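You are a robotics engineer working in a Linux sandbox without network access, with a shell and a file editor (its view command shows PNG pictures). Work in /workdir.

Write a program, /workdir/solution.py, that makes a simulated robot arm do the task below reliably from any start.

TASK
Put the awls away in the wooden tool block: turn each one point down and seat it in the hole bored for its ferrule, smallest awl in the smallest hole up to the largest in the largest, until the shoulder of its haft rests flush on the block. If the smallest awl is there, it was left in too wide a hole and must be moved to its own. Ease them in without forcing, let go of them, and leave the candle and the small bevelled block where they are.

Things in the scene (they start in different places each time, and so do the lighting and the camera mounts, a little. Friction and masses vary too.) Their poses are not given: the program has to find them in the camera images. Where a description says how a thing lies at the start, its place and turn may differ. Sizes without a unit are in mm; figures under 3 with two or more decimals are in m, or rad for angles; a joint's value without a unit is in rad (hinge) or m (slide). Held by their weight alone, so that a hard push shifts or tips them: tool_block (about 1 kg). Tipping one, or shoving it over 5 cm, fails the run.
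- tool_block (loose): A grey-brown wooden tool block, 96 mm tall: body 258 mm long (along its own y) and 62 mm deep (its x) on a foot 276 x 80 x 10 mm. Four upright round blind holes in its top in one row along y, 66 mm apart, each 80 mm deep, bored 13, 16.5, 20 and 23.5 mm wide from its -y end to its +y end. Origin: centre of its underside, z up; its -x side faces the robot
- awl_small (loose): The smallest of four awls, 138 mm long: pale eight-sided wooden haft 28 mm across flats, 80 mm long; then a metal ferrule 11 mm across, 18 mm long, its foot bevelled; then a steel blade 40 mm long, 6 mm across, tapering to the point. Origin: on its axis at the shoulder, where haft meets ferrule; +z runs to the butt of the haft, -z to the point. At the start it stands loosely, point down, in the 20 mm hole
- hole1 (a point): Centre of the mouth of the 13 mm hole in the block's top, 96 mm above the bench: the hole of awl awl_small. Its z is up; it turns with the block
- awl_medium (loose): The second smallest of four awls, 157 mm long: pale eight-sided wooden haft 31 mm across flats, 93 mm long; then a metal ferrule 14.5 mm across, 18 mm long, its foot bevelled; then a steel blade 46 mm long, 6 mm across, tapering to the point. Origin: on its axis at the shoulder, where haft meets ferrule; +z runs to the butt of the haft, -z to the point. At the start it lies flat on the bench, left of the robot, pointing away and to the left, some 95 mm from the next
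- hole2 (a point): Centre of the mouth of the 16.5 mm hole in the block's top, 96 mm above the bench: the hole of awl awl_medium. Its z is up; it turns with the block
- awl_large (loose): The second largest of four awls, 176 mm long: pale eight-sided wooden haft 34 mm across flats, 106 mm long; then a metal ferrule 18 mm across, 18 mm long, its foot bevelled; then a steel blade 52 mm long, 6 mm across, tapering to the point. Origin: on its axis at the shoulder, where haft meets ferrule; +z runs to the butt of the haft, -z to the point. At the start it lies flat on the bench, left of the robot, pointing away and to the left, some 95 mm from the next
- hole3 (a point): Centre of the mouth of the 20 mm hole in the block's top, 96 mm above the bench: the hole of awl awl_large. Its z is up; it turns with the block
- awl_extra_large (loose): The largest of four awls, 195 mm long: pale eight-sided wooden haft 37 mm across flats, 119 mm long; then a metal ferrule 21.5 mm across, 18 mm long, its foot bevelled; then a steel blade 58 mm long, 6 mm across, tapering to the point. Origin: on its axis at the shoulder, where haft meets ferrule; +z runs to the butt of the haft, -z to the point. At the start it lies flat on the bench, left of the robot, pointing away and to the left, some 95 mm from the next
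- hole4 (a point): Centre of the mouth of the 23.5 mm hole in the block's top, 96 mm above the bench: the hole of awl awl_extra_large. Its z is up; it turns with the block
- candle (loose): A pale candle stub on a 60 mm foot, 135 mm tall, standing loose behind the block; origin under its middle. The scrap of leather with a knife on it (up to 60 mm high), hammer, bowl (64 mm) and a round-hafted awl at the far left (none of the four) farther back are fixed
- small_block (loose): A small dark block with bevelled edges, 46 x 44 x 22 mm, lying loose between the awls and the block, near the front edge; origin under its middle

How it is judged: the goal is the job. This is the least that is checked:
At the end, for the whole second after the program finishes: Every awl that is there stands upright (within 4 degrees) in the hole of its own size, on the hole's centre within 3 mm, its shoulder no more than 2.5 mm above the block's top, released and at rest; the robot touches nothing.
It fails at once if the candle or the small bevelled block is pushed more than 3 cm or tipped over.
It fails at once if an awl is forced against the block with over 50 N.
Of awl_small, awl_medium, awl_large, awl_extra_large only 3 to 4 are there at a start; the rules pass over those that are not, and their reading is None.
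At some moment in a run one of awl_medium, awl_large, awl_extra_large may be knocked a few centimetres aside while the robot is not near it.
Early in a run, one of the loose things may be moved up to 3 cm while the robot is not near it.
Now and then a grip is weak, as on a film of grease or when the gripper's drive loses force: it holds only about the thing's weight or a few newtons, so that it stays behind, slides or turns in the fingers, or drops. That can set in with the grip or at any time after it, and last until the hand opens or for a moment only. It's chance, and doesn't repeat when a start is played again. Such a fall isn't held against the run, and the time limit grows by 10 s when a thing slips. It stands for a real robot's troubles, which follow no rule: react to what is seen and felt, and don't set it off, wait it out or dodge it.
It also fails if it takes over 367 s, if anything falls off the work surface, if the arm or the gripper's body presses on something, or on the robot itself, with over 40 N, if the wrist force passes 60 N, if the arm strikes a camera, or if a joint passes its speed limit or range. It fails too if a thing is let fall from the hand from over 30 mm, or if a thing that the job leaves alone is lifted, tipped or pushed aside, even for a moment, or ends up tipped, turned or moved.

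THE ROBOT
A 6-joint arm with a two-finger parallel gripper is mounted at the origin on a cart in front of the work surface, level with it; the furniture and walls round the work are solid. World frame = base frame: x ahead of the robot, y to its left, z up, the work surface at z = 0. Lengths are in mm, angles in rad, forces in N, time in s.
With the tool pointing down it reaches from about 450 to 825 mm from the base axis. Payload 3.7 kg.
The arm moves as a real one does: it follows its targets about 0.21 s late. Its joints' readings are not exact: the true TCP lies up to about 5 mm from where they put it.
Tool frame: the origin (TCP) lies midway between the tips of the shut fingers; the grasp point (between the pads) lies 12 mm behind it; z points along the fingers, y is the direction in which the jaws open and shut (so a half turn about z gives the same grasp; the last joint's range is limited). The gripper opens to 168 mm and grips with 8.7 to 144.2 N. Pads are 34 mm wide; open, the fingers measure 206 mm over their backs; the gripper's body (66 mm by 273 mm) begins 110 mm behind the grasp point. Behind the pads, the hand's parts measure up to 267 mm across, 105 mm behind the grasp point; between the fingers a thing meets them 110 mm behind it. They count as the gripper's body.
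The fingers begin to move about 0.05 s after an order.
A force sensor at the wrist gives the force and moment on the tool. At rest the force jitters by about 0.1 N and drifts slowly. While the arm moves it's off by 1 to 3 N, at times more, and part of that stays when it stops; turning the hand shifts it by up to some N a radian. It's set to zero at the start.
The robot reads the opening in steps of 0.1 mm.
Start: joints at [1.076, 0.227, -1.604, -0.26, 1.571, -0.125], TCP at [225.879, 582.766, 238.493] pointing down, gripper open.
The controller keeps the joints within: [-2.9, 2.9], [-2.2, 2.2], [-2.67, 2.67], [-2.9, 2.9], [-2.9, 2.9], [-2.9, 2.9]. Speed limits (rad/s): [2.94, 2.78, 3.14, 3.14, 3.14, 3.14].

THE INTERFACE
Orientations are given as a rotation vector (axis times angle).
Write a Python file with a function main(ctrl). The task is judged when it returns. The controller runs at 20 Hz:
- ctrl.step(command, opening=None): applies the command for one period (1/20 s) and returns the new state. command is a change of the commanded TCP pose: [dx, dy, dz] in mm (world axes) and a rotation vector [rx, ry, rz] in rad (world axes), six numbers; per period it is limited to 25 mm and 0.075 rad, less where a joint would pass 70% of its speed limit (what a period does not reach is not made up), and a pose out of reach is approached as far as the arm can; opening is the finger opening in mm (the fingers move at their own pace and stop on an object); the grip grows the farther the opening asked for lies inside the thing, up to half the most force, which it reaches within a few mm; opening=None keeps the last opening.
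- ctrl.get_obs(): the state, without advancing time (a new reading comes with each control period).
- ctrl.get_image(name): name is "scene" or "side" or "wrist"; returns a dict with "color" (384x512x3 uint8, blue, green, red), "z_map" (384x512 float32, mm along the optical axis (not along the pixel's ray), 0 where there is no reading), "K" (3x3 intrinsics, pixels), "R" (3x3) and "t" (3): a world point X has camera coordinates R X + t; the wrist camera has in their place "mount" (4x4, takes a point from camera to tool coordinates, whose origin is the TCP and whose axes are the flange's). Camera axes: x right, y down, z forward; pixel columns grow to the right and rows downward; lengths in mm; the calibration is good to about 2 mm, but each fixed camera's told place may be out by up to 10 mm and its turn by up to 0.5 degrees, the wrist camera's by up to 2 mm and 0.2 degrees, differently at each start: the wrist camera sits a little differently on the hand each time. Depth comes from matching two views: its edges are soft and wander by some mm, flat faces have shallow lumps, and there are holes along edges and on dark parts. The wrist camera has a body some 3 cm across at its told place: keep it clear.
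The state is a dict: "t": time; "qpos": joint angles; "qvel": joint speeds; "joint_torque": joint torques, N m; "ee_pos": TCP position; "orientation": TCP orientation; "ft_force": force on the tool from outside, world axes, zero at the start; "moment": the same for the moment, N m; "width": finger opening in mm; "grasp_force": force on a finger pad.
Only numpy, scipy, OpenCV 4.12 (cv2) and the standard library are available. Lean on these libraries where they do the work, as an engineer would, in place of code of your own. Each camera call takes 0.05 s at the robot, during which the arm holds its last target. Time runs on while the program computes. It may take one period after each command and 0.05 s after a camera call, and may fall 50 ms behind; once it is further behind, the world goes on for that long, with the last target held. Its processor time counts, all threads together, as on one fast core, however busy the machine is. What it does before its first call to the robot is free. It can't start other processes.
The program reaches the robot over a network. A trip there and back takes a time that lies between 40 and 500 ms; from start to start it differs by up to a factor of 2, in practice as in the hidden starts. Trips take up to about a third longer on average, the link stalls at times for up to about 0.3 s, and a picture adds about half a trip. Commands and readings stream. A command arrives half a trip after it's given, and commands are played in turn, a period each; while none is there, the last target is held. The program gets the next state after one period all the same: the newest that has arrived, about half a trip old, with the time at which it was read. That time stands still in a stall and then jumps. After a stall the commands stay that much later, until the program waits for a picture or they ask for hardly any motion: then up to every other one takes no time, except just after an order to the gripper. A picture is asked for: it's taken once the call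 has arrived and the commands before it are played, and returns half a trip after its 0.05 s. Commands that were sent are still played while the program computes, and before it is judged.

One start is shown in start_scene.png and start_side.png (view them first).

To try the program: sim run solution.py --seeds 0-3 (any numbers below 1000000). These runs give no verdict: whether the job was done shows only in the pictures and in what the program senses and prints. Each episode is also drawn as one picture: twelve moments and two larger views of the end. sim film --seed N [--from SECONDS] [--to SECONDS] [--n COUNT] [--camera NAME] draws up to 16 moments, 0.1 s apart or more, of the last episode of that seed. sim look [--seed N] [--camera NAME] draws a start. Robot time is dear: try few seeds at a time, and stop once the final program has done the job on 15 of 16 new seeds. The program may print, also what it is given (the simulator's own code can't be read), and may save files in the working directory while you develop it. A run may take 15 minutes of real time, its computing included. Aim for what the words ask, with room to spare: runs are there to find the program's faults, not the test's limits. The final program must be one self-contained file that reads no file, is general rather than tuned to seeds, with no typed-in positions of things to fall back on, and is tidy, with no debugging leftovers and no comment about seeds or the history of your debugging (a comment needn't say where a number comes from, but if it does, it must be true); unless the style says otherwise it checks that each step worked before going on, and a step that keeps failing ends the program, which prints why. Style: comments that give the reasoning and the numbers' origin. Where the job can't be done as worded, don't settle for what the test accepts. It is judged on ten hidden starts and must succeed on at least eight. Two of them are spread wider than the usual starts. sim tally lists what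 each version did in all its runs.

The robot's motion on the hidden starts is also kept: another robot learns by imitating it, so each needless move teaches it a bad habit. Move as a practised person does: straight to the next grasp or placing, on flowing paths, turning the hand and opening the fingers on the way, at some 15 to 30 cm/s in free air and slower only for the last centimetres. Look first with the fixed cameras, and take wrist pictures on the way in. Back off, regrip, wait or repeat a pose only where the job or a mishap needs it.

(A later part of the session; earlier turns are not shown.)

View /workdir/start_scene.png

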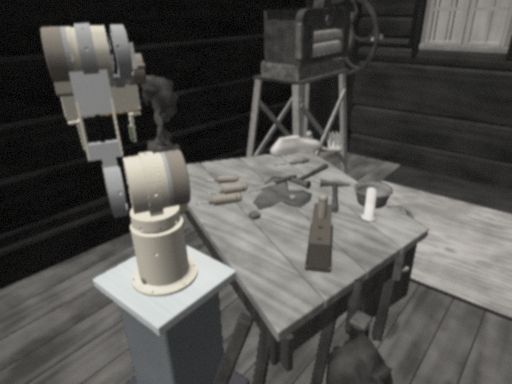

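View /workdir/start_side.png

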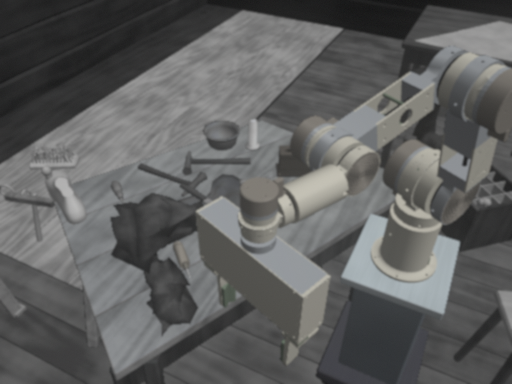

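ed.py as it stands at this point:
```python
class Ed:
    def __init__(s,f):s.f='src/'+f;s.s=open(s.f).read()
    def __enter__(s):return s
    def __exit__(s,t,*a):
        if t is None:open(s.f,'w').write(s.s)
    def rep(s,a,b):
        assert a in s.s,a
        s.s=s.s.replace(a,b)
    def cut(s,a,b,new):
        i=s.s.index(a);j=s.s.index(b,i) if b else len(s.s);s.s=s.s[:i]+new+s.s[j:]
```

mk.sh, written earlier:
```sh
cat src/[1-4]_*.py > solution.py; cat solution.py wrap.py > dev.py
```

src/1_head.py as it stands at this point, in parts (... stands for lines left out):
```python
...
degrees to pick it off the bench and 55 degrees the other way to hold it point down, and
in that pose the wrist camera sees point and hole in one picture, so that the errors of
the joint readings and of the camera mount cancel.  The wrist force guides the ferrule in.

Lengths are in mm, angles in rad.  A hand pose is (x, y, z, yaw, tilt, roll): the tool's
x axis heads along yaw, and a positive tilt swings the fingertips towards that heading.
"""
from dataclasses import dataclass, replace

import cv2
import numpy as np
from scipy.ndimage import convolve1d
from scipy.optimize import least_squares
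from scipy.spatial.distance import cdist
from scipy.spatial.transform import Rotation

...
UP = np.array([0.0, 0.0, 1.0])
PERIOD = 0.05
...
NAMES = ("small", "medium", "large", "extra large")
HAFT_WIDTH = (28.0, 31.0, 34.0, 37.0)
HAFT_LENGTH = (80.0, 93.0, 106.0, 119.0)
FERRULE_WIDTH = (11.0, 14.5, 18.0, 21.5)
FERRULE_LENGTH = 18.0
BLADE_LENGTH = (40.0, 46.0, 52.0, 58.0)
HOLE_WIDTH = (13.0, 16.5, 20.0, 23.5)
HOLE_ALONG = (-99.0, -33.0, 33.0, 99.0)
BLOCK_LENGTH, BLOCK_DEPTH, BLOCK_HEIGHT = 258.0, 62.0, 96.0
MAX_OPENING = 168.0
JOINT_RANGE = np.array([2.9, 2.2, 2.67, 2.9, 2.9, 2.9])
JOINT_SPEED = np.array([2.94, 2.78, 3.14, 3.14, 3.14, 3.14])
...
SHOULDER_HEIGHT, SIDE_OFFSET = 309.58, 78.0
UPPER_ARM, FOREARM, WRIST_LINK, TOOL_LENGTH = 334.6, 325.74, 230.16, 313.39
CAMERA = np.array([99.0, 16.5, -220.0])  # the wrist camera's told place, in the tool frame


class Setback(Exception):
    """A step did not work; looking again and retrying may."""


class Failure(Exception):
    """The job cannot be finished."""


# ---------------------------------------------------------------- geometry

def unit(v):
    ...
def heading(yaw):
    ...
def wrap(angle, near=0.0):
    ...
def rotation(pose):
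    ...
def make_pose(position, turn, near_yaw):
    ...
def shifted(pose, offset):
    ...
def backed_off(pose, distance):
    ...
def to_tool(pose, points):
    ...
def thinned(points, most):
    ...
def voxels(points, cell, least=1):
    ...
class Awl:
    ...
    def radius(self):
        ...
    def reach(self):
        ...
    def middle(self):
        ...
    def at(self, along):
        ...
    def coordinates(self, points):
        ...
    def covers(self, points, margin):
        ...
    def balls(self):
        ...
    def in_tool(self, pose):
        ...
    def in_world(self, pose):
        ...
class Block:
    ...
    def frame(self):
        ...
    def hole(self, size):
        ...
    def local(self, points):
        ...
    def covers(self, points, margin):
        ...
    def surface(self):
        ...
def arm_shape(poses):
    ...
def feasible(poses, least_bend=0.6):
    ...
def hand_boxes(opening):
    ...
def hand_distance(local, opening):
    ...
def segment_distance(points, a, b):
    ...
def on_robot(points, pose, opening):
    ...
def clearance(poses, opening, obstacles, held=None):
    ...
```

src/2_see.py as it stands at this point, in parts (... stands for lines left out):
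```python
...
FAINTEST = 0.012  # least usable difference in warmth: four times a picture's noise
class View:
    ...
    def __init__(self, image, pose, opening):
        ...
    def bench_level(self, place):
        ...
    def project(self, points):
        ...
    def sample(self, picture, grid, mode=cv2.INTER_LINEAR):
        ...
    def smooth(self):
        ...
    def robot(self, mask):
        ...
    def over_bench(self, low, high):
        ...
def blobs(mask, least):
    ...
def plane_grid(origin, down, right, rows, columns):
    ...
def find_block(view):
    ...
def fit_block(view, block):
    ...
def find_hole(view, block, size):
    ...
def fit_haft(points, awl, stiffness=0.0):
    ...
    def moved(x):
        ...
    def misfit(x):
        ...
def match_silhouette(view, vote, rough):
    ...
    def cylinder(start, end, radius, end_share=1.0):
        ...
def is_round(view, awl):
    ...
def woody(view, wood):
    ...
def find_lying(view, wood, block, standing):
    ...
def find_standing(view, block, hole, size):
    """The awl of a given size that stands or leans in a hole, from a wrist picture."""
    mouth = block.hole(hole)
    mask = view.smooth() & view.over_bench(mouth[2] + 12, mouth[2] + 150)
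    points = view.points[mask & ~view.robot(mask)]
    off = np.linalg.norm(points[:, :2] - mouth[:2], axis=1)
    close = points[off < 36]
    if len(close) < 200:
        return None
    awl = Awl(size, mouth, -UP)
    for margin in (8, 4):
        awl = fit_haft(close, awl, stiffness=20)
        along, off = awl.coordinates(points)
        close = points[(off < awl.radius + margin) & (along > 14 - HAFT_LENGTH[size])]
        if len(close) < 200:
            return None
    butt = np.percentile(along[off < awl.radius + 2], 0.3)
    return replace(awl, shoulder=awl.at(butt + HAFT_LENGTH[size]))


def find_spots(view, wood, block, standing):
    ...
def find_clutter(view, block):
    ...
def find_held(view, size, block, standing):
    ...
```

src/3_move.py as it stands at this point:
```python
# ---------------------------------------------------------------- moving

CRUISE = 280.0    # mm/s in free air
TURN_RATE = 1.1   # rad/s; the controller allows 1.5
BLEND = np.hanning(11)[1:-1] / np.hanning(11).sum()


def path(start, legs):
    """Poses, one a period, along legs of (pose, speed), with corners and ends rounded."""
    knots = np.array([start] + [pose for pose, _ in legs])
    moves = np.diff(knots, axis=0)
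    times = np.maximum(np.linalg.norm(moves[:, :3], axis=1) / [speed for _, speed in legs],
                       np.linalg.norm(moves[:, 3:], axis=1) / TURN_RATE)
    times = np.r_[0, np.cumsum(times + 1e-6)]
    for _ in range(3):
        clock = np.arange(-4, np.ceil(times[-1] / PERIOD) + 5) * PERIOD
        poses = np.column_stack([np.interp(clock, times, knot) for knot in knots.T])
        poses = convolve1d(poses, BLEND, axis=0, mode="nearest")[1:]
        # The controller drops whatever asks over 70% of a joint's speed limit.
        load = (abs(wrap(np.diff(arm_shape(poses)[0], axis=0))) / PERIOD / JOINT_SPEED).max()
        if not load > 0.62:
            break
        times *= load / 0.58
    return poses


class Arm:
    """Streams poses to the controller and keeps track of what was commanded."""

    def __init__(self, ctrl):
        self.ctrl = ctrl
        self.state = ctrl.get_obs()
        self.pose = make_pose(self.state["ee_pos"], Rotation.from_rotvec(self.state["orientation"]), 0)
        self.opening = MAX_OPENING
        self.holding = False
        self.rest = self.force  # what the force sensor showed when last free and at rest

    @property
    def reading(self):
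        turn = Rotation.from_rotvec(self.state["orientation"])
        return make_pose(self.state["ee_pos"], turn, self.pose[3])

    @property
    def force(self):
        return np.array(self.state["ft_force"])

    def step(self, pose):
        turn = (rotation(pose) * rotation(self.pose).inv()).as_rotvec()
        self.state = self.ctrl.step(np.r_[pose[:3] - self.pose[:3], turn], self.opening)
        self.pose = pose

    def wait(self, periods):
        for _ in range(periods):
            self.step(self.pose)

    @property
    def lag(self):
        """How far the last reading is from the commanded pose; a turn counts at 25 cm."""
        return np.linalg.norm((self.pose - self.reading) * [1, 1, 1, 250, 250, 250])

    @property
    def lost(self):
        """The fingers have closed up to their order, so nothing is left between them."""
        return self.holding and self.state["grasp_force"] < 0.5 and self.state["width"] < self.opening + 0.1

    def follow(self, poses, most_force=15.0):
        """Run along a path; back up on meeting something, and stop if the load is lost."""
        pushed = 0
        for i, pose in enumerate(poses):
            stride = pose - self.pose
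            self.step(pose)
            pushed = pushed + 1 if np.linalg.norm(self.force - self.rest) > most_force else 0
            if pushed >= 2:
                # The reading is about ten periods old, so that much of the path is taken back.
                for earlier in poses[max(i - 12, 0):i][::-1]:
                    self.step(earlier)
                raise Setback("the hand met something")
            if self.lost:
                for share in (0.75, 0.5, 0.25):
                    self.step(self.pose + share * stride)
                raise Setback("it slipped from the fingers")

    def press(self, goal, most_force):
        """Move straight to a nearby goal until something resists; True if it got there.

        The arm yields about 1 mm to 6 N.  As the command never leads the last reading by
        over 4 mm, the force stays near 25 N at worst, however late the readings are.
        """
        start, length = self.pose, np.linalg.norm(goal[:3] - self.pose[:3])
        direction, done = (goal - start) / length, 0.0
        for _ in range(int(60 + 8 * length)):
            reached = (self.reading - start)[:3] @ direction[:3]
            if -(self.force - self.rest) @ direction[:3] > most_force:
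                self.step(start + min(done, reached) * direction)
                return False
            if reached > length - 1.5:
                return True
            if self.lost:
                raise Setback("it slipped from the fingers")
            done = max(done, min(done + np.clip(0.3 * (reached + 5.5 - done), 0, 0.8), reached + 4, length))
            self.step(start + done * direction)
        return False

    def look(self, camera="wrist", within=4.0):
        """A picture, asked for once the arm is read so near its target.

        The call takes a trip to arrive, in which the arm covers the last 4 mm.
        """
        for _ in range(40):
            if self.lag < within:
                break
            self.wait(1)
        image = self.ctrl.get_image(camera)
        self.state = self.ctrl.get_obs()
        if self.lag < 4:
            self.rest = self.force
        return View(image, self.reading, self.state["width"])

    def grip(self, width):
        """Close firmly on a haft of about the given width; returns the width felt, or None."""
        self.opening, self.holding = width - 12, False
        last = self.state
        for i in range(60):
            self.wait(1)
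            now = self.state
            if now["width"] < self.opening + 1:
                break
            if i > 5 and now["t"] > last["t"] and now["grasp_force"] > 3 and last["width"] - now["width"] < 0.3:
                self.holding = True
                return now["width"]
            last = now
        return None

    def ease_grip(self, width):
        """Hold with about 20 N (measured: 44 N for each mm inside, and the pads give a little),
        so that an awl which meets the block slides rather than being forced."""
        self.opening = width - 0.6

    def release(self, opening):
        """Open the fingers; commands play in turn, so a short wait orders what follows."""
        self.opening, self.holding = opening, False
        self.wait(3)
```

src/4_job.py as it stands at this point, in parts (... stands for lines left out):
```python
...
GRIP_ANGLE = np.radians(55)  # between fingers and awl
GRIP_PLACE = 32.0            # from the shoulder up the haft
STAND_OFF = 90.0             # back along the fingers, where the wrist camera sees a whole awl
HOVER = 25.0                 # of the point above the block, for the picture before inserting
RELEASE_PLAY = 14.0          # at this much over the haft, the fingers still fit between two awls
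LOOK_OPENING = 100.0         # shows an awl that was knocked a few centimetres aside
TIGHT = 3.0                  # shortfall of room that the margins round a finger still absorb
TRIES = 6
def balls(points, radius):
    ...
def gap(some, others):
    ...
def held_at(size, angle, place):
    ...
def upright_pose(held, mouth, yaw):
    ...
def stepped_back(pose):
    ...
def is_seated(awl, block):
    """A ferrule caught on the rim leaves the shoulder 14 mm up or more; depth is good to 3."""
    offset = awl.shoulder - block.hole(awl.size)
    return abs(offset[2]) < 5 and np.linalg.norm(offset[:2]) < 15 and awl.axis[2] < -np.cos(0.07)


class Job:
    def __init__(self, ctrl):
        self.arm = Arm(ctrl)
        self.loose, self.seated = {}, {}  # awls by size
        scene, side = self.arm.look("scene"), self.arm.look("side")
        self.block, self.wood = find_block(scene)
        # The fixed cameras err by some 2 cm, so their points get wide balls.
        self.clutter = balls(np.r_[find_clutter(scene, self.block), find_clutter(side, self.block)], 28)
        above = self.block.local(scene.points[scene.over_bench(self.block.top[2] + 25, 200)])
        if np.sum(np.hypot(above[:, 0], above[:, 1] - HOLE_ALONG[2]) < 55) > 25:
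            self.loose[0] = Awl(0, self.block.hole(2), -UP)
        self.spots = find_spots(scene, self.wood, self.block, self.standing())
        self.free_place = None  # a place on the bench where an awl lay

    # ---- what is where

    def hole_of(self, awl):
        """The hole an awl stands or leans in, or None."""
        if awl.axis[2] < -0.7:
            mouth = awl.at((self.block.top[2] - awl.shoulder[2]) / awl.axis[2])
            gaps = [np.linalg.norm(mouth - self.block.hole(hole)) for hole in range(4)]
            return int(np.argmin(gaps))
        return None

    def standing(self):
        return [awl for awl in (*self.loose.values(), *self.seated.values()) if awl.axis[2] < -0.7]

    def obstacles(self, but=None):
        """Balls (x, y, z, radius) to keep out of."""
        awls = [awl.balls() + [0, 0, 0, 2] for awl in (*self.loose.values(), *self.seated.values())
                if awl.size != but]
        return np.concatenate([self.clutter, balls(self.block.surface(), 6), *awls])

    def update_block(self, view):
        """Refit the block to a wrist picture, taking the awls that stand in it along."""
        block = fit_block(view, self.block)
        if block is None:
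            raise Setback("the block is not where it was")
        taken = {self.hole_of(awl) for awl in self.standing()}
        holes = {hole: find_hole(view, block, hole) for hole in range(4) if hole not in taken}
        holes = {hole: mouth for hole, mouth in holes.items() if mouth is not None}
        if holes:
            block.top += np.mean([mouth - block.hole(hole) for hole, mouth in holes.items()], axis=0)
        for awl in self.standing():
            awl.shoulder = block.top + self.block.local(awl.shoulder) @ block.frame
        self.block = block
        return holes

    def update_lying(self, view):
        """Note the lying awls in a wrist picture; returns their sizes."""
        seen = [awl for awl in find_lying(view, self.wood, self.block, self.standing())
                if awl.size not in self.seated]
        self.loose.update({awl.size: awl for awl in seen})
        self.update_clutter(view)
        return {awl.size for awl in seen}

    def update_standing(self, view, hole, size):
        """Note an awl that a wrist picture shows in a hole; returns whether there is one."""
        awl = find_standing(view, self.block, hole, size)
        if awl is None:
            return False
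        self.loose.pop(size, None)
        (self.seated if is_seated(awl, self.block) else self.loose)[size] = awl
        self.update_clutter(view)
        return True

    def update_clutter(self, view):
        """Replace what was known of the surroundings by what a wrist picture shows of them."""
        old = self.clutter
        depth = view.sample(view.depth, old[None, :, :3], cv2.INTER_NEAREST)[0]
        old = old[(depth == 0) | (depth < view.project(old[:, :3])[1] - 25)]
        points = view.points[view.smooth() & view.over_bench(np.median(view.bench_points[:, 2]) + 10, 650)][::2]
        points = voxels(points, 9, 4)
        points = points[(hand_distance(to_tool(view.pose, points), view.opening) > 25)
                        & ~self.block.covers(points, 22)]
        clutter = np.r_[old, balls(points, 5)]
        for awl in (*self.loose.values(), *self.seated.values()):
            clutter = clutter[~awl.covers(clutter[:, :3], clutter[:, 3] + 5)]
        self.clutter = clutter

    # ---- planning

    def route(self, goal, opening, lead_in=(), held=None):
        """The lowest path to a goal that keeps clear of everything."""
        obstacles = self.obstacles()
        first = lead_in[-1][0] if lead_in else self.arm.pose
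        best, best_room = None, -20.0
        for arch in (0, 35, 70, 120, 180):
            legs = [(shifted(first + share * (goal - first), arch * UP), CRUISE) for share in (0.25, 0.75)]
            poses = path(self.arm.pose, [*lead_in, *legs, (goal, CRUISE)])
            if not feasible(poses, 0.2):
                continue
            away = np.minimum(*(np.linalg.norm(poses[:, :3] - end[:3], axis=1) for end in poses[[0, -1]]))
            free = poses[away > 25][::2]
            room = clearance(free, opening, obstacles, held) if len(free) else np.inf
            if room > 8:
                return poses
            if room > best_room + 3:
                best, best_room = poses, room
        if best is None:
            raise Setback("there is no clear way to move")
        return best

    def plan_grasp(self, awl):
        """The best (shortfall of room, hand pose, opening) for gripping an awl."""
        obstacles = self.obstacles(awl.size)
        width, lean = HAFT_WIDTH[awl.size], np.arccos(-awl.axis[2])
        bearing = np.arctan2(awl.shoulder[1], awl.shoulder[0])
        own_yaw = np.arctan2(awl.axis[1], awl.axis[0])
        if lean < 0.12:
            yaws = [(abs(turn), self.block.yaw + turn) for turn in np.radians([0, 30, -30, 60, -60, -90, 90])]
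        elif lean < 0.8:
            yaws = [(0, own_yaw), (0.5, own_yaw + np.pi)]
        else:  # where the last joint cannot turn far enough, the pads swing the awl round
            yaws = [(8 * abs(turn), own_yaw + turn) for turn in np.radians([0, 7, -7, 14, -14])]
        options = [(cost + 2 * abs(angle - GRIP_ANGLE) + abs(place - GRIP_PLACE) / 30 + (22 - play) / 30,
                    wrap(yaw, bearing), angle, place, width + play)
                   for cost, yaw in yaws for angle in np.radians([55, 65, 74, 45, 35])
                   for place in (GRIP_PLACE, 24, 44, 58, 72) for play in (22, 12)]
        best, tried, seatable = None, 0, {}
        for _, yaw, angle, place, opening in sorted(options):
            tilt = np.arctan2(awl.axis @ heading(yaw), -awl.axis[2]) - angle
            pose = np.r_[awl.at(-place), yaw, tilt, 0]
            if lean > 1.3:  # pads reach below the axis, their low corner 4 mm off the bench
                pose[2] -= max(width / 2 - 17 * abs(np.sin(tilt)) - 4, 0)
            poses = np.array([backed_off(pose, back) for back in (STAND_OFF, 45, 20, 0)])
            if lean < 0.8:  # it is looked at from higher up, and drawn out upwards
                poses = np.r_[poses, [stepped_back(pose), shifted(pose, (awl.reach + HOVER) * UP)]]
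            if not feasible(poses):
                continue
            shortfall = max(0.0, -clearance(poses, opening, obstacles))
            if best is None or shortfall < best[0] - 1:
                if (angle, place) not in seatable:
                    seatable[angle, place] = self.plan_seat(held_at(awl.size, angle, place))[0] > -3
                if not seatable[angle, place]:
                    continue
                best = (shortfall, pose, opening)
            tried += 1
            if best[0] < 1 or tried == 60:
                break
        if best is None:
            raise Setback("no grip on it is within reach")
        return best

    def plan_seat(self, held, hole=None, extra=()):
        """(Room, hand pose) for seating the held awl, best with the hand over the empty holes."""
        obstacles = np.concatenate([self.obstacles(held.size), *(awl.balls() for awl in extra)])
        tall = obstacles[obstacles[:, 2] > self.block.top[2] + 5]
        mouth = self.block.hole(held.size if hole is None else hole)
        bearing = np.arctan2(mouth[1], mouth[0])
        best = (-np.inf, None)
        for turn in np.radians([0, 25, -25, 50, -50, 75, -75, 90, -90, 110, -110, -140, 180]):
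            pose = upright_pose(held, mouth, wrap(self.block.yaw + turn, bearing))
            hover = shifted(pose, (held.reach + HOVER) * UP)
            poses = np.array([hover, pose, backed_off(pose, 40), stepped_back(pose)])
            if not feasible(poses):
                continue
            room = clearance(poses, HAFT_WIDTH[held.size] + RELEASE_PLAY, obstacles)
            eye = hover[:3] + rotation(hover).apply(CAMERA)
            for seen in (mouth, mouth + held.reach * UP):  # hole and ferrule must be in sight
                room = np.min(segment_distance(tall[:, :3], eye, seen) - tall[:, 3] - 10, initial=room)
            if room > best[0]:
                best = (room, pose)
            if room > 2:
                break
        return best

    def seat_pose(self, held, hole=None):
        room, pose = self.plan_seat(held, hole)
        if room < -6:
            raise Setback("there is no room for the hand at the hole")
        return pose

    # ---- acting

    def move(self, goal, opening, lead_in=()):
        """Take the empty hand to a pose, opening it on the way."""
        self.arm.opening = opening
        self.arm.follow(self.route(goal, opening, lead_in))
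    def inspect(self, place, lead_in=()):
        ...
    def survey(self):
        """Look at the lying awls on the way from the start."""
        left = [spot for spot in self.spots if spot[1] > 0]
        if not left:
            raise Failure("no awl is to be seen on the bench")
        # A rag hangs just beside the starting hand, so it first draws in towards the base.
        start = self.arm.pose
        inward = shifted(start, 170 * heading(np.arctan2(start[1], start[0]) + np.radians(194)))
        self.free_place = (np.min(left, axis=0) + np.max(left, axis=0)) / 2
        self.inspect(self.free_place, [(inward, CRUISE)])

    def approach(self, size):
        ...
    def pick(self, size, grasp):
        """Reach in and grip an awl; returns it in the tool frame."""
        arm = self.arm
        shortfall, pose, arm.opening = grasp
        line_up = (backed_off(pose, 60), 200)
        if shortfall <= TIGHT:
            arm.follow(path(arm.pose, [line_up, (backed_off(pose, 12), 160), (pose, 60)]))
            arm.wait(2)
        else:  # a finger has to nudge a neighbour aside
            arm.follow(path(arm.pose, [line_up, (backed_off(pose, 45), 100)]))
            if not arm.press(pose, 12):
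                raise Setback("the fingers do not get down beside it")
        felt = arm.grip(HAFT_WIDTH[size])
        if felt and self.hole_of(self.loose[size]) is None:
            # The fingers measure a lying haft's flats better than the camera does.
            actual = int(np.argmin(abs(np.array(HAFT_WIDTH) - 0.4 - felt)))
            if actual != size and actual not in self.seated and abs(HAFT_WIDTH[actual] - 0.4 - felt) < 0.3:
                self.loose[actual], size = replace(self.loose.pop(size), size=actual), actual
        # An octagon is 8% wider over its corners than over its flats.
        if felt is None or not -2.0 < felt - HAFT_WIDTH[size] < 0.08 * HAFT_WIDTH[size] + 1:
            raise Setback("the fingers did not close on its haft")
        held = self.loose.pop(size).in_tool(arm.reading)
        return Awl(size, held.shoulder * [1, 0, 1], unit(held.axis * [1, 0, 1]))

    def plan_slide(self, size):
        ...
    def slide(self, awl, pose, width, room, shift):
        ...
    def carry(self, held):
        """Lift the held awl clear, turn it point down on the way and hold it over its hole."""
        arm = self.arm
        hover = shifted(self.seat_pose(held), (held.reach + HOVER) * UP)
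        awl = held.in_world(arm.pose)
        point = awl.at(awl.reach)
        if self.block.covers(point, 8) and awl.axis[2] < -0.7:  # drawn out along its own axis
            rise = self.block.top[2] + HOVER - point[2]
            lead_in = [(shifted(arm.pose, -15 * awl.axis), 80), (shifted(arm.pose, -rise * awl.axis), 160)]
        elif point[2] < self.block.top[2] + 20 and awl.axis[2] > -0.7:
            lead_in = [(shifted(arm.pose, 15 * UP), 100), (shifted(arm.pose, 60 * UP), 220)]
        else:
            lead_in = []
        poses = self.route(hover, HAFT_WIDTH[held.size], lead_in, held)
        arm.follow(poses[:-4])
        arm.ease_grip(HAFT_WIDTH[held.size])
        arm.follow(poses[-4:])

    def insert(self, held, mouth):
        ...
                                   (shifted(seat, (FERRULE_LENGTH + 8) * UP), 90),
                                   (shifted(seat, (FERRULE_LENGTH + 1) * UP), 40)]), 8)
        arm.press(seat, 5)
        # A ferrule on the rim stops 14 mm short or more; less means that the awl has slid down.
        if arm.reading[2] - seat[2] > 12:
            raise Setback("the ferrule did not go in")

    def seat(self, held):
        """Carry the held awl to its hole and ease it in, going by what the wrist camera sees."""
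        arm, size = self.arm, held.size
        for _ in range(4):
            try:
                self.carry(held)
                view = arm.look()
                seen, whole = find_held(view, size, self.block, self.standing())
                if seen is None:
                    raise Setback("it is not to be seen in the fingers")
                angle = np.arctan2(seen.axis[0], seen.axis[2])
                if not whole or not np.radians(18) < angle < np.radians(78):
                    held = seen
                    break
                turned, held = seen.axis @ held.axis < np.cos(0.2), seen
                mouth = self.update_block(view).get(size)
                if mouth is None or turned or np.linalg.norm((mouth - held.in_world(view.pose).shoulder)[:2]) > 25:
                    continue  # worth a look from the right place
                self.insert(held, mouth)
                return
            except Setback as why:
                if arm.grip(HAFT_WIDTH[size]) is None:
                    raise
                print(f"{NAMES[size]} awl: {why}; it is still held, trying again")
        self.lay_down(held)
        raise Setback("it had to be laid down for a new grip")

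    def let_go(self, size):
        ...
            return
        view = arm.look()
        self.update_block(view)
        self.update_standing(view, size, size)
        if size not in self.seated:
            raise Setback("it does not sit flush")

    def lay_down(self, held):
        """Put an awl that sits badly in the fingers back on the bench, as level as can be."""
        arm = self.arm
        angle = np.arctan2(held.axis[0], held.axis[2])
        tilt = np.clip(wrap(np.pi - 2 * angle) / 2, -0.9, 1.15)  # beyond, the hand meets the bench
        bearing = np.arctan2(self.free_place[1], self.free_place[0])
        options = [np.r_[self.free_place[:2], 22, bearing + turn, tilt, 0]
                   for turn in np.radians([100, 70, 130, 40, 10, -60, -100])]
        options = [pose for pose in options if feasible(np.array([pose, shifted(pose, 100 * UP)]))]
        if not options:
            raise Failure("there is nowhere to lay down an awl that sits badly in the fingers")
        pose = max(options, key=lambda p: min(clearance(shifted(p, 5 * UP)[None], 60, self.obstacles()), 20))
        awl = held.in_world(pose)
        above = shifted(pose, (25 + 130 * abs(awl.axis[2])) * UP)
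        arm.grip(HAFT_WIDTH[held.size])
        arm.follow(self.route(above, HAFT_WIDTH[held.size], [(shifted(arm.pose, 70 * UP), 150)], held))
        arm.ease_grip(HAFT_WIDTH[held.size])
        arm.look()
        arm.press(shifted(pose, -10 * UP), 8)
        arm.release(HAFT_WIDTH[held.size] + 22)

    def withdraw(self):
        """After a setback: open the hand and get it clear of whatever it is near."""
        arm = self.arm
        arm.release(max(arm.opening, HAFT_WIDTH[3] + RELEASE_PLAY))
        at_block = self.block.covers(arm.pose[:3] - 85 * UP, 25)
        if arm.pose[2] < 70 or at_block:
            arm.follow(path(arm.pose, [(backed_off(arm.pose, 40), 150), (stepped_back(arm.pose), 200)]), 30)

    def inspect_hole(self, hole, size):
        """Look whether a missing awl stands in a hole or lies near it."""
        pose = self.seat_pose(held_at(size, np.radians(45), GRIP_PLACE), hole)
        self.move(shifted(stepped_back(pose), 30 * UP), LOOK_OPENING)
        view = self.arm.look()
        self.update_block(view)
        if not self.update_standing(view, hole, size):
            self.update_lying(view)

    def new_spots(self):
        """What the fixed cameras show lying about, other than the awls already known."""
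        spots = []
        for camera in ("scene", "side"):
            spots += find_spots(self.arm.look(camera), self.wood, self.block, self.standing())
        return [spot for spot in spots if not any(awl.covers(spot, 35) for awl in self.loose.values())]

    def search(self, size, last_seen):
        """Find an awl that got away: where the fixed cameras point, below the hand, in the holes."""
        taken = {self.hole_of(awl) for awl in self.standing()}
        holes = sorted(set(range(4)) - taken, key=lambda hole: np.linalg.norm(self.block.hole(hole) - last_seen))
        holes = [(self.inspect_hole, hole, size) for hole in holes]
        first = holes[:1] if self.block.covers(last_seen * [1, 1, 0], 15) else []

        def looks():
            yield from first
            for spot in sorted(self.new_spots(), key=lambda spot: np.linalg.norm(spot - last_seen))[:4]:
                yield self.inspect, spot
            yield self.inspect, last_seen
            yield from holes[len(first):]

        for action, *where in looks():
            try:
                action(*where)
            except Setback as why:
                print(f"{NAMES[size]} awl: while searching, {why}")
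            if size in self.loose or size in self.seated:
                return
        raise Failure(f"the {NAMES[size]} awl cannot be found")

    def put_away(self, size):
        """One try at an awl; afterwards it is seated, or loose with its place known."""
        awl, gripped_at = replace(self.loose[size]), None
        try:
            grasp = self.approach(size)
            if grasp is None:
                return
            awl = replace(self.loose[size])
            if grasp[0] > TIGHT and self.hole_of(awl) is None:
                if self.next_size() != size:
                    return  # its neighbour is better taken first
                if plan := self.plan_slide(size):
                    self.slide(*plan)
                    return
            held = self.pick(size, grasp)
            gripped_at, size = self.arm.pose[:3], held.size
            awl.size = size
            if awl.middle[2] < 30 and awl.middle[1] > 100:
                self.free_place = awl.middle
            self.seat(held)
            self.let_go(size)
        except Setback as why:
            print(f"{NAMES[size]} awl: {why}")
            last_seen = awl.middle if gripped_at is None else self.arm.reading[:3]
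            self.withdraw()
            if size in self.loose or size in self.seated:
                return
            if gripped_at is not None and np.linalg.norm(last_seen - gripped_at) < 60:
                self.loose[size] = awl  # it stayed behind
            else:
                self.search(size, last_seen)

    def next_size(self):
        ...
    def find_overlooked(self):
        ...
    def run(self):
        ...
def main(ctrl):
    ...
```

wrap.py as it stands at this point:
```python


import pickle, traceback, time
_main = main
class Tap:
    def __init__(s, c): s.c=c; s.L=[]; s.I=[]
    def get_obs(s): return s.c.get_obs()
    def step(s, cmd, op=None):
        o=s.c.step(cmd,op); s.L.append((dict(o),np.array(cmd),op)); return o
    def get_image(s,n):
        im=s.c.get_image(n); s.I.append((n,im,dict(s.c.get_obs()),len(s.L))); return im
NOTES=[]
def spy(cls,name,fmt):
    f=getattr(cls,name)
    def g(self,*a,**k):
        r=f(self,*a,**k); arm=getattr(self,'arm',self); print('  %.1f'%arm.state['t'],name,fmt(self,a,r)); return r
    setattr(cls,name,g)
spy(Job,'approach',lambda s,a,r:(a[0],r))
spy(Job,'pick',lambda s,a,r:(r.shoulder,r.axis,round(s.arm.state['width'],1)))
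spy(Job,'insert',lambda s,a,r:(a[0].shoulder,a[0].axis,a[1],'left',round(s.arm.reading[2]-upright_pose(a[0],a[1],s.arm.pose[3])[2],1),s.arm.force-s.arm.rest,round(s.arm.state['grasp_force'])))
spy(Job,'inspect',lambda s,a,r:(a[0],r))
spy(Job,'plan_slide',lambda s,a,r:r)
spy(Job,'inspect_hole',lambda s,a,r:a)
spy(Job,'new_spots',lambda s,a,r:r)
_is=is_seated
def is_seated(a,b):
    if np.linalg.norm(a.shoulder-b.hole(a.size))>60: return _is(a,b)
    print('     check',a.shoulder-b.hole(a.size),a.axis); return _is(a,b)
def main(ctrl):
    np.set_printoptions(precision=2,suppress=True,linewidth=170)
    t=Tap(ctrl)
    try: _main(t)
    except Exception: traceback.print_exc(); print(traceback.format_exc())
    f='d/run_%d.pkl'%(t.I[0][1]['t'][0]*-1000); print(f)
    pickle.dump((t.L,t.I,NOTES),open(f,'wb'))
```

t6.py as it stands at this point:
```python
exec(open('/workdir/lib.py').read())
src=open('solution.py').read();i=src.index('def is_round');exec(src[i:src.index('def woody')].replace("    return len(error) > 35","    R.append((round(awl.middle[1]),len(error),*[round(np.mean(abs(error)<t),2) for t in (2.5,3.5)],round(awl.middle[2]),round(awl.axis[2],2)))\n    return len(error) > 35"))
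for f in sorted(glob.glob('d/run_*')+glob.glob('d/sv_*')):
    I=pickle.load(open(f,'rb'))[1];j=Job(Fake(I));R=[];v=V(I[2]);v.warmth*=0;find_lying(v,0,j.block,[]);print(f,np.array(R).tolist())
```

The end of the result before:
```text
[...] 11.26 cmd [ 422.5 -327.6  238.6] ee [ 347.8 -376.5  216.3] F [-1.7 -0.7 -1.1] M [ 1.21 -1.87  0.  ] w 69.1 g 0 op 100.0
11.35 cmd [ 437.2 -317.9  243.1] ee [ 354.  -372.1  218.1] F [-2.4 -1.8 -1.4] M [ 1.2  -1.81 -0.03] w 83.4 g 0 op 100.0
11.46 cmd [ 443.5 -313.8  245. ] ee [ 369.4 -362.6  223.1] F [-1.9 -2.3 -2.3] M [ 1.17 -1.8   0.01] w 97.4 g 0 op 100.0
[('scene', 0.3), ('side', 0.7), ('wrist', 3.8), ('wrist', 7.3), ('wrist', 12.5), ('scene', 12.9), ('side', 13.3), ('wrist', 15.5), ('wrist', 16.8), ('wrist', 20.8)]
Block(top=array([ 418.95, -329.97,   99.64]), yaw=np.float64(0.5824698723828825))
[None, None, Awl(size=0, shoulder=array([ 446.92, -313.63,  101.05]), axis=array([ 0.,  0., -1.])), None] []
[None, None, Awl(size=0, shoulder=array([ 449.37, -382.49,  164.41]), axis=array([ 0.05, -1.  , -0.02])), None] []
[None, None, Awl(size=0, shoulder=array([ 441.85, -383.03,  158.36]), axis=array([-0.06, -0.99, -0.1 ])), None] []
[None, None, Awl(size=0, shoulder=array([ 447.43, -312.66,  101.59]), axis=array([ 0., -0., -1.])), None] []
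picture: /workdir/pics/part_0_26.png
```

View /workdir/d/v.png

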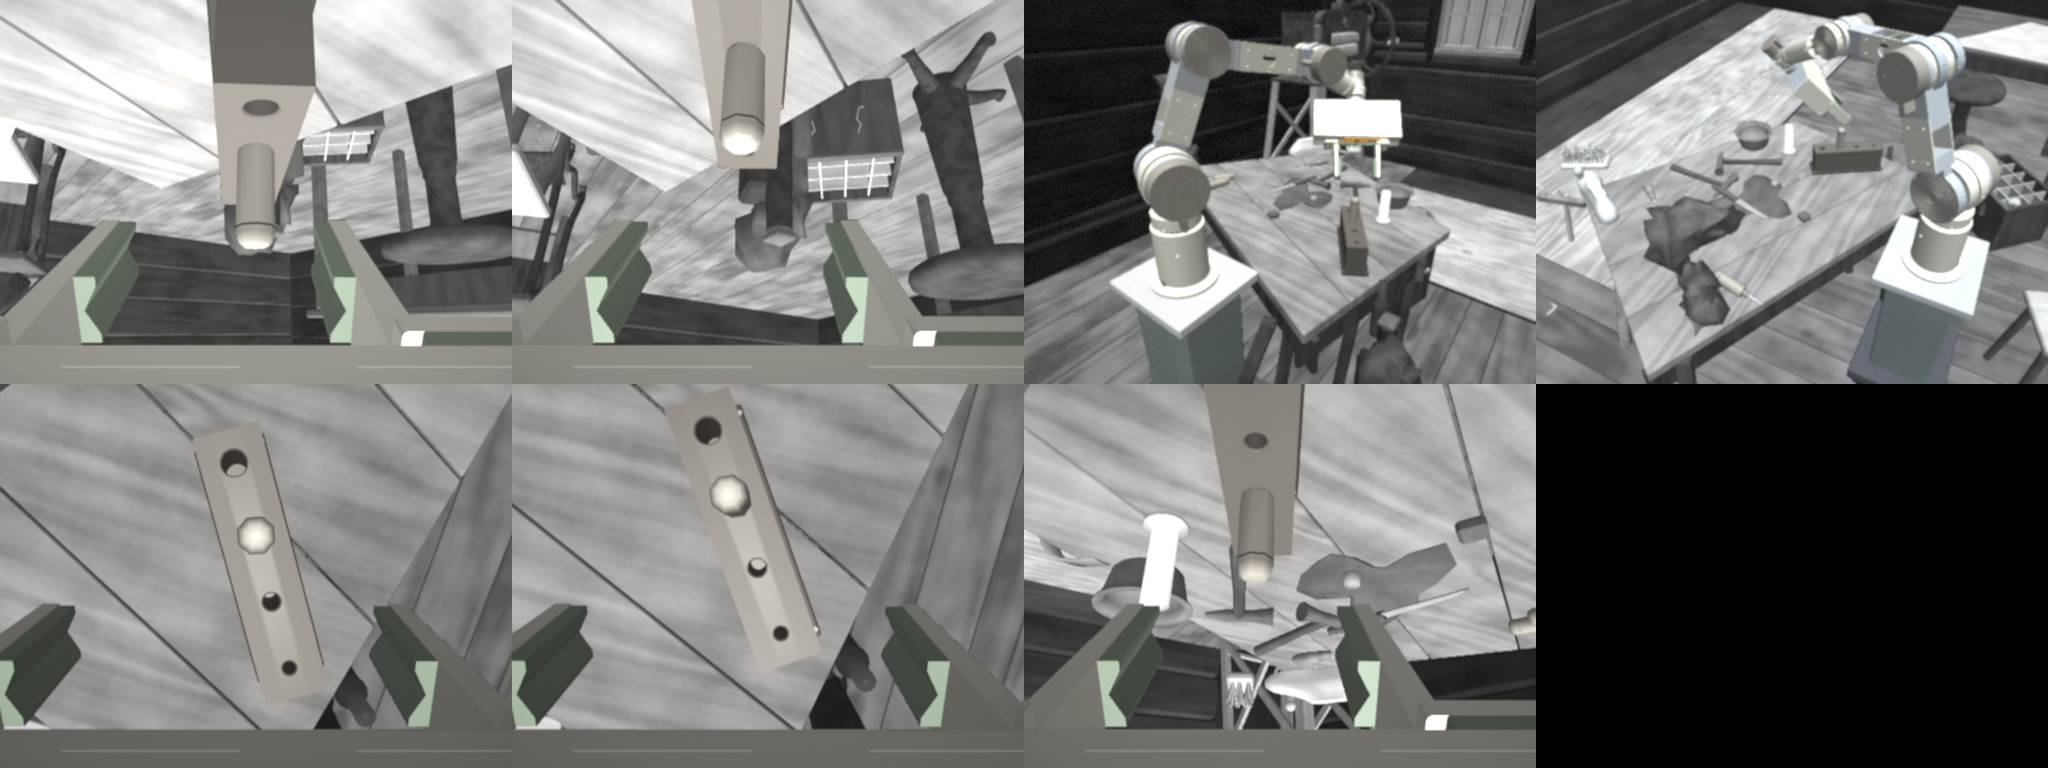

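```bash
cd /workdir; python3 - <<'E'
from ed import Ed
with Ed('1_head.py') as e:
    e.rep('class Failure(','class WeakGrip(Setback):\n    """The grip gave way before the awl had left its place."""\n\n\nclass Failure(')
with Ed('2_see.py') as e:
    e.rep('''        if len(close) < 200:
            return None
    butt''','''        if len(close) < 200 or awl.axis[2] > -0.7:
            return None
    butt''')
with Ed('3_move.py') as e:
    e.rep("        self.holding = False\n        self.rest","        self.holding = False\n        self.picked_at = None  # the pose of the last pick, until the hand has left it\n        self.rest")
    e.rep('''        pushed = 0
''','''        pushed = weak = 0
''')
    e.rep('''            if self.lost:
                for share in (0.75, 0.5, 0.25):
                    self.step(self.pose + share * stride)
                raise Setback("it slipped from the fingers")
''','''            if self.picked_at is not None and np.linalg.norm((self.reading - self.picked_at)[:3]) > 12:
                self.picked_at = None
            weak = weak + 1 if self.picked_at is not None and self.state["grasp_force"] < 6 else 0
            if self.lost or weak >= 2:
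                for share in (0.75, 0.5, 0.25):
                    self.step(self.pose + share * stride)
                raise WeakGrip("the grip is weak") if weak else Setback("it slipped from the fingers")
''')
    e.rep('''now["grasp_force"] > 3 and last["width"] - now["width"] < 0.3''','''now["grasp_force"] > 0.1 and last["width"] - now["width"] < 0.3''')
    e.rep("self.opening, self.holding = opening, False","self.opening, self.holding, self.picked_at = opening, False, None")
with Ed('4_job.py') as e:
    e.cut('        if awl.axis[2] < -0.7:\n            mouth','    def obstacles','''        if awl.axis[2] > -0.7:
            return None
        mouth = awl.at((self.block.top[2] - awl.shoulder[2]) / awl.axis[2])
        gaps = [np.linalg.norm(mouth - self.block.hole(hole)) for hole in range(4)]
        return int(np.argmin(gaps)) if min(gaps) < 30 else None

    def standing(self):
        return [awl for awl in (*self.loose.values(), *self.seated.values()) if self.hole_of(awl) is not None]

    def free_holes(self):
        return sorted(set(range(4)) - {self.hole_of(awl) for awl in self.standing()})

''')
    e.rep('''        taken = {self.hole_of(awl) for awl in self.standing()}
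        holes = {hole: find_hole(view, block, hole) for hole in range(4) if hole not in taken}
''','''        holes = {hole: find_hole(view, block, hole) for hole in self.free_holes()}
''')
    e.rep('''        for arch in (0, 35, 70, 120, 180):
            legs = [(shifted(first + share * (goal - first), arch * UP), CRUISE) for share in (0.25, 0.75)]
''','''        # The arm reaches least far with the hand leaning, so as a last resort it is held upright.
        for lean, arch in product((1, 0), (0, 35, 70, 120, 180)):
            vias = [(first + share * (goal - first)) * [1, 1, 1, 1, lean, lean] for share in (0.25, 0.75)]
            legs = [(shifted(via, arch * UP), CRUISE) for via in vias]
''')
    e.rep("def plan_seat(self, held, hole=None, extra=()):","def plan_seat(self, held, extra=()):")
    e.rep("self.block.hole(held.size if hole is None else hole)","self.block.hole(held.size)")
    e.cut("    def seat_pose","    # ---- acting","")
    e.rep("        hover = shifted(self.seat_pose(held), (held.reach + HOVER) * UP)\n",'''        room, seat = self.plan_seat(held)
        if room < -6:
            raise Setback("there is no room for the hand at its hole")
        hover = shifted(seat, (held.reach + HOVER) * UP)
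''')
    e.rep("        held = self.loose.pop(size).in_tool(arm.reading)\n","        arm.picked_at = pose\n        held = self.loose.pop(size).in_tool(arm.reading)\n")
    e.rep('''            except Setback as why:
                if arm.grip(''','''            except WeakGrip:
                print(f"{NAMES[size]} awl: the grip is weak, gripping anew")
                self.regrip(size)
            except Setback as why:
                if arm.grip(''')
    e.rep('''    def seat(self''','''    def regrip(self, size):
        """Go back to where the awl was picked, open the fingers and close them again."""
        arm, pose = self.arm, self.arm.picked_at
        arm.picked_at = None
        arm.follow(path(arm.pose, [(shifted(pose, 3 * UP), 80), (pose, 20)]))
        arm.wait(4)
        arm.release(HAFT_WIDTH[size] + 12)
        arm.wait(4)
        if arm.grip(HAFT_WIDTH[size]) is None:
            raise Setback("the fingers did not close on its haft")
        arm.picked_at = pose

    def seat(self''')
    e.cut("    def inspect_hole","    def new_spots",'''    def inspect_block(self, size):
        """Look along the block from above the awls, for one that stands in a hole or lies near."""
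        for turn in np.radians([0, 30, -30, 60]):
            pose = backed_off(np.r_[self.block.top + 45 * UP, self.block.yaw + turn, -0.65, 0], 150)
            if feasible(pose[None]) and clearance(pose[None], MAX_OPENING, self.obstacles()) > 0:
                self.move(pose, MAX_OPENING)
                view = self.arm.look()
                self.update_block(view)
                if not any(self.update_standing(view, hole, size) for hole in self.free_holes()):
                    self.update_lying(view)
                return

''')
    e.cut("    def search","    def put_away",'''    def search(self, size, last_seen):
        """Find an awl that got away: where the fixed cameras point, below the hand, on the block."""
        def places():
            if self.block.covers(last_seen * [1, 1, 0], 15):
                yield self.block.top
            yield from sorted(self.new_spots(), key=lambda spot: np.linalg.norm(spot - last_seen))[:4]
            yield last_seen * [1, 1, 0]
            for side in (0, 1, -1):
                yield self.block.top + side * 130 * self.block.frame[0]

        for place in places():
            try:
                if place[2] > 60 and self.block.covers(place * [1, 1, 0], 30):
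                    self.inspect_block(size)
                else:
                    self.inspect(place)
            except Setback as why:
                print(f"{NAMES[size]} awl: while searching, {why}")
            if size in self.loose or size in self.seated:
                return
        raise Failure(f"the {NAMES[size]} awl cannot be found")

''')
    e.rep("np.linalg.norm(last_seen - gripped_at) < 60:","np.linalg.norm(last_seen - gripped_at) < 110:")
    e.rep("self.loose[size] = awl  # it stayed behind","self.loose[size] = awl  # most likely it stayed behind")
with Ed('1_head.py') as e:
    e.rep("import dataclass, replace\n","import dataclass, replace\nfrom itertools import product\n")
with Ed('../wrap.py') as e:
    e.rep("'inspect_hole'","'inspect_block'")
E
sh mk.sh; cat > t8.py <<'E'
exec(open('/workdir/lib.py').read())
rng=np.random.default_rng(0);res=[]
for f in sorted(glob.glob('d/run_*'))[:6]:
  I=pickle.load(open(f,'rb'))[1]
  j=Job(Fake(I));j.update_lying(V(I[2]));c0=j.clutter.copy()
  j.arm.follow=lambda p,*a:setattr(j.arm,'pose',p[-1])
  for n in range(40):
    j.loose={};j.seated={0:Awl(0,j.block.hole(0),-UP)};j.clutter=c0[(c0[:,2]>90)]
    c=np.r_[rng.uniform(330,680),rng.uniform(-400,350),17];yaw=rng.uniform(-np.pi,np.pi);a=Awl(2,c+50*heading(yaw),heading(yaw))
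    if gap(a.balls(),j.obstacles())<0:continue
    j.loose[2]=a;j.arm.pose=np.r_[520,0,250,.9,.2,0];st='grasp'
    try:
        sf,p,o=j.plan_grasp(a);st='move';j.move(backed_off(p,90),100);j.arm.pose=p;h=a.in_tool(p);h=Awl(2,h.shoulder*[1,0,1],unit(h.axis*[1,0,1]));
        sl=sf>3 and j.plan_slide(2) is not None
        del j.loose[2];st='carry';j.carry(h);st='ok' if sf<=3 else 'tight %d %s'%(sf,sl)
    except Setback as w: st+=' '+str(w)
    res.append(st)
    if st!='ok':print(c[:2].round(),round(np.linalg.norm(c)),round(np.degrees(wrap(yaw-np.arctan2(c[1],c[0])))),j.block.local(c)[:2].round(),st)
print(res.count('ok'),len(res))
E
python3 t8.py
```

```text
[391. 247.] 463 -17 [-468.  310.] grasp no grip on it is within reach
[373. 103.] 388 38 [-361.  212.] grasp no grip on it is within reach
[455.  29.] 456 -68 [-253.  235.] move there is no clear way to move
[ 642. -230.] 682 64 [ 65. 238.] tight 11 True
[359. 224.] 424 71 [-468.  271.] carry there is no clear way to move
[414. 257.] 488 169 [-464.  334.] grasp no grip on it is within reach
[479.  65.] 484 170 [-269.  276.] grasp no grip on it is within reach
[ 656. -314.] 728 108 [142. 201.] carry there is no clear way to move
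[344. 149.] 375 18 [-416.  214.] grasp no grip on it is within reach
[340. 139.] 368 163 [-410.  205.] grasp no grip on it is within reach
[353. 231.] 422 171 [-477.  269.] grasp no grip on it is within reach
[431.  40.] 433 14 [-255.  148.] grasp no grip on it is within reach
[ 660. -305.] 728 156 [151.  71.] carry there is no clear way to move
[ 351. -114.] 369 -7 [-201.  -17.] grasp no grip on it is within reach
[ 631. -215.] 667 -110 [ 66. 113.] tight 9 True
[ 356. -347.] 497 177 [ -31. -177.] grasp no grip on it is within reach
[559. 285.] 628 176 [-242.  489.] grasp no grip on it is within reach
[457. -87.] 465 26 [-113.  126.] grasp no grip on it is within reach
[356. -43.] 359 -19 [-221.  104.] grasp no grip on it is within reach
[375. 145.] 402 -100 [-313.  268.] carry there is no clear way to move
[397. 247.] 468 -9 [-353.  365.] grasp no grip on it is within reach
[ 660. -251.] 706 25 [148. 108.] carry there is no clear way to move
[ 356. -215.] 416 58 [-122.  -37.] carry there is no clear way to move
[383.  42.] 386 64 [-247.  190.] carry there is no clear way to move
[368. -61.] 373 -29 [-247.   72.] grasp no grip on it is within reach
[411. 162.] 442 30 [-390.  248.] grasp no grip on it is within reach
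[390.  33.] 391 8 [-305.  149.] grasp no grip on it is within reach
[410. 121.] 428 54 [-360.  221.] carry there is no clear way to move
[459.  32.] 461 19 [-259.  201.] grasp no grip on it is within reach
[637. 271.] 692 174 [-329.  491.] grasp no grip on it is within reach
[456.  33.] 458 6 [-300.  173.] grasp no grip on it is within reach
[464.  24.] 465 172 [-289.  176.] grasp no grip on it is within reach
[334. -38.] 337 -108 [-289.   32.] carry there is no clear way to move
[ 558. -214.] 598 177 [-34. 159.] grasp no grip on it is within reach
[ 394. -178.] 433 51 [-136.   26.] move there is no clear way to move
[428. 148.] 453 5 [-416.  197.] grasp no grip on it is within reach
[332. 141.] 361 41 [-197.  311.] grasp no grip on it is within reach
[370. 102.] 384 167 [-146.  290.] grasp no grip on it is within reach
[372. -80.] 380 57 [-74. 123.] carry there is no clear way to move
[380. 162.] 414 38 [-161.  349.] grasp no grip on it is within reach
[ 670. -346.] 754 129 [305.  -5.] carry there is no clear way to move
[ 663. -377.] 763 -127 [310. -36.] carry there is no clear way to move
[416. 144.] 441 -28 [-121.  346.] grasp no grip on it is within reach
160 203
```

```bash
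cd /workdir; python3 - <<'E'
from ed import Ed
with Ed('4_job.py') as e:
    e.cut("        # The arm reaches least far","            poses = path(self.arm.pose, [*lead_in",'''        # Where a straight way is out of the arm's range, it bows outwards or rights the hand.
        for lean, bow, arch in product((1, 0), (0, 100), (0, 35, 70, 120, 180)):
            vias = [(first + share * (goal - first)) * [1, 1, 1, 1, lean, lean] for share in (0.25, 0.75)]
            legs = [(shifted(via, arch * UP + bow * unit(via[:3] * [1, 1, 0])), CRUISE) for via in vias]
''')
    e.rep('''        best, tried, seatable = None, 0, {}
        for _, yaw, angle, place, opening in sorted(options):
''','''        # Failing all these, a lying awl is taken any way it can be, to be laid down better.
        makeshifts = [(0, wrap(own_yaw + turn, bearing), np.pi / 2 - turn - tilt, place, width + 16)
                      for tilt in (0, 0.35, -0.35, 0.65, -0.65) for turn in (0, np.pi) for place in (40, 70)]
        best, tried, seatable = None, 0, {}
        for _, yaw, angle, place, opening in sorted(options):
''')
    e.cut("        # Failing all these","        if best is None:\n            raise Setback(\"no grip",'''        best = self.best_grasp(awl, [option[1:] for option in sorted(options)], True)
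        if best is None and lean > 0.8:  # it is taken any way it can be, to be laid down better
            best = self.best_grasp(awl, [
                (wrap(own_yaw + turn, bearing), np.pi / 2 - turn - tilt, place, width + 16)
                for tilt in (0, 0.35, -0.35, 0.65, -0.65) for turn in (0, np.pi) for place in (40, 70)], False)
''')
    e.rep("        obstacles = self.obstacles(awl.size)\n        width, lean","        width, lean")
    e.rep("    def plan_grasp(self",'''    def can_seat(self, held):
        """Whether an awl so held can be seen in the hand and brought to its hole."""
        angle = np.arctan2(held.axis[0], held.axis[2])
        return np.radians(18) < angle < np.radians(80) and self.plan_seat(held)[0] > -4

    def best_grasp(self, awl, options, to_seat):
        """Of options (yaw, grip angle, place, opening), the first with room, else the roomiest."""
        obstacles, width = self.obstacles(awl.size), HAFT_WIDTH[awl.size]
        seatable = cache(lambda angle, place: not to_seat or self.can_seat(held_at(awl.size, angle, place)))
        best, tried = None, 0
        for yaw, angle, place, opening in options:
            tilt = np.arctan2(awl.axis @ heading(yaw), -awl.axis[2]) - angle
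            pose = np.r_[awl.at(-place), yaw, tilt, 0]
            if awl.axis[2] > -0.25:  # pads reach below the axis, their low corner 4 mm off the bench
                pose[2] -= max(width / 2 - 17 * abs(np.sin(tilt)) - 4, 0)
            poses = np.array([backed_off(pose, back) for back in (STAND_OFF, 45, 20, 0)])
            if awl.axis[2] < -0.7:  # it is looked at from higher up, and drawn out upwards
                poses = np.r_[poses, [stepped_back(pose), shifted(pose, (awl.reach + HOVER) * UP)]]
            if not feasible(poses):
                continue
            shortfall = max(0.0, -clearance(poses, opening, obstacles))
            if (best is None or shortfall < best[0] - 1) and seatable(angle, place):
                best = (shortfall, pose, opening)
            tried += 1
            if best and (best[0] < 1 or tried >= 60):
                break
        return best

    def plan_grasp(self''')
    e.rep("for turn in np.radians([0, 7, -7, 14, -14])]","for turn in np.radians([0, 7, -7])]")
    e.rep('''        for _ in range(4):
            try:
                self.carry''','''        for _ in range(4):
            if not self.can_seat(held):
                break
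            try:
                self.carry''')
    e.rep('''                angle = np.arctan2(seen.axis[0], seen.axis[2])
                if not whole or not np.radians(18) < angle < np.radians(78):
                    held = seen
                    break
                turned, held = seen.axis @ held.axis < np.cos(0.2), seen
''','''                turned, held = seen.axis @ held.axis < np.cos(0.2), seen
                if not whole:
                    break
''')
    e.rep('''        room, seat = self.plan_seat(held)
        if room < -6:
            raise Setback("there is no room for the hand at its hole")
        hover = shifted(seat, (''','''        hover = shifted(self.plan_seat(held)[1], (''')
    e.cut("    def lay_down","    def withdraw",'''    def lay_down(self, held):
        """Put an awl that sits badly in the fingers on the bench, level and easy to pick again."""
        arm, obstacles = self.arm, self.obstacles()
        angle = np.arctan2(held.axis[0], held.axis[2])
        tilt = np.clip(wrap(np.pi - 2 * angle) / 2, -0.9, 1.15)  # beyond, the hand meets the bench
        flip = np.pi if np.sin(angle + tilt) < 0 else 0
        best, best_room = None, -5.0
        for place, radius, turn in product(self.bench_places[::-1], (540, 620, 460, 700), (1.7, 1.2, 2.2)):
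            bearing = np.arctan2(place[1], place[0])
            pose = np.r_[radius * heading(bearing)[:2], 22, bearing + turn - flip, tilt, 0]
            if feasible(np.array([pose, shifted(pose, 100 * UP)])):
                room = min(clearance(pose[None], 60, obstacles), gap(held.in_world(pose).balls(), obstacles), 25)
                if room > best_room:
                    best, best_room = pose, room
        if best is None:
            raise Failure("there is nowhere to lay down an awl that sits badly in the fingers")
        above = shifted(best, (20 + 130 * abs(held.in_world(best).axis[2])) * UP)
        arm.grip(HAFT_WIDTH[held.size])
        arm.follow(self.route(above, HAFT_WIDTH[held.size], [(shifted(arm.pose, 60 * UP), 150)], held))
        arm.ease_grip(HAFT_WIDTH[held.size])  # lets it swing level as it touches
        arm.settle()
        arm.press(shifted(best, -10 * UP), 8)
        arm.release(HAFT_WIDTH[held.size] + 22)
        self.loose[held.size] = replace(held.in_world(best), axis=heading(best[3] + flip))

''')
    e.rep("        self.free_place = None  # a place on the bench where an awl lay\n","        self.bench_places = []  # where awls have lain\n")
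    e.rep("        self.free_place = (np.min(left, axis=0) + np.max(left, axis=0)) / 2\n        self.inspect(self.free_place,","        self.bench_places.append((np.min(left, axis=0) + np.max(left, axis=0)) / 2)\n        self.inspect(self.bench_places[0],")
    e.rep('''            if awl.middle[2] < 30 and awl.middle[1] > 100:
                self.free_place = awl.middle
''','''            if awl.middle[2] < 40:
                self.bench_places.append(awl.middle)
''')
with Ed('3_move.py') as e:
    e.cut("    def look(self","    def grip",'''    def settle(self, within=2.5):
        """Wait until the arm is read so near its target."""
        for _ in range(40):
            if self.lag < within:
                break
            self.wait(1)
        if self.lag < 2.5:
            self.rest = self.force

    def look(self, camera="wrist", within=4.0):
        """A picture.  The call takes a trip to arrive, in which the arm covers the last 4 mm."""
        self.settle(within)
        image = self.ctrl.get_image(camera)
        self.state = self.ctrl.get_obs()
        if self.lag < 4:
            self.rest = self.force
        return View(image, self.reading, self.state["width"])

''')
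with Ed('1_head.py') as e:
    e.rep("from itertools","from functools import cache\nfrom itertools")
E
sh mk.sh; sed -i "s/st='carry';j.carry(h);/st='carry';j.arm.grip=j.arm.settle=j.arm.press=j.arm.release=lambda *a:1;j.bench_places=[j.spots[0],c];j.carry(h) if j.can_seat(h) else (j.lay_down(h),j.plan_grasp(j.loose[2]));/" t8.py; python3 t8.py
```

```text
[ 642. -230.] 682 64 [ 65. 238.] tight 11 True
[ 656. -314.] 728 108 [142. 201.] carry there is no clear way to move
[ 660. -305.] 728 156 [151.  71.] carry there is no clear way to move
[ 631. -215.] 667 -110 [ 66. 113.] tight 9 True
[ 660. -251.] 706 25 [148. 108.] carry there is no clear way to move
[334. -38.] 337 -108 [-289.   32.] carry there is no clear way to move
[372. -80.] 380 57 [-74. 123.] tight 12 True
[ 670. -346.] 754 129 [305.  -5.] carry there is no clear way to move
[ 663. -377.] 763 -127 [310. -36.] tight 18 True
194 203
```

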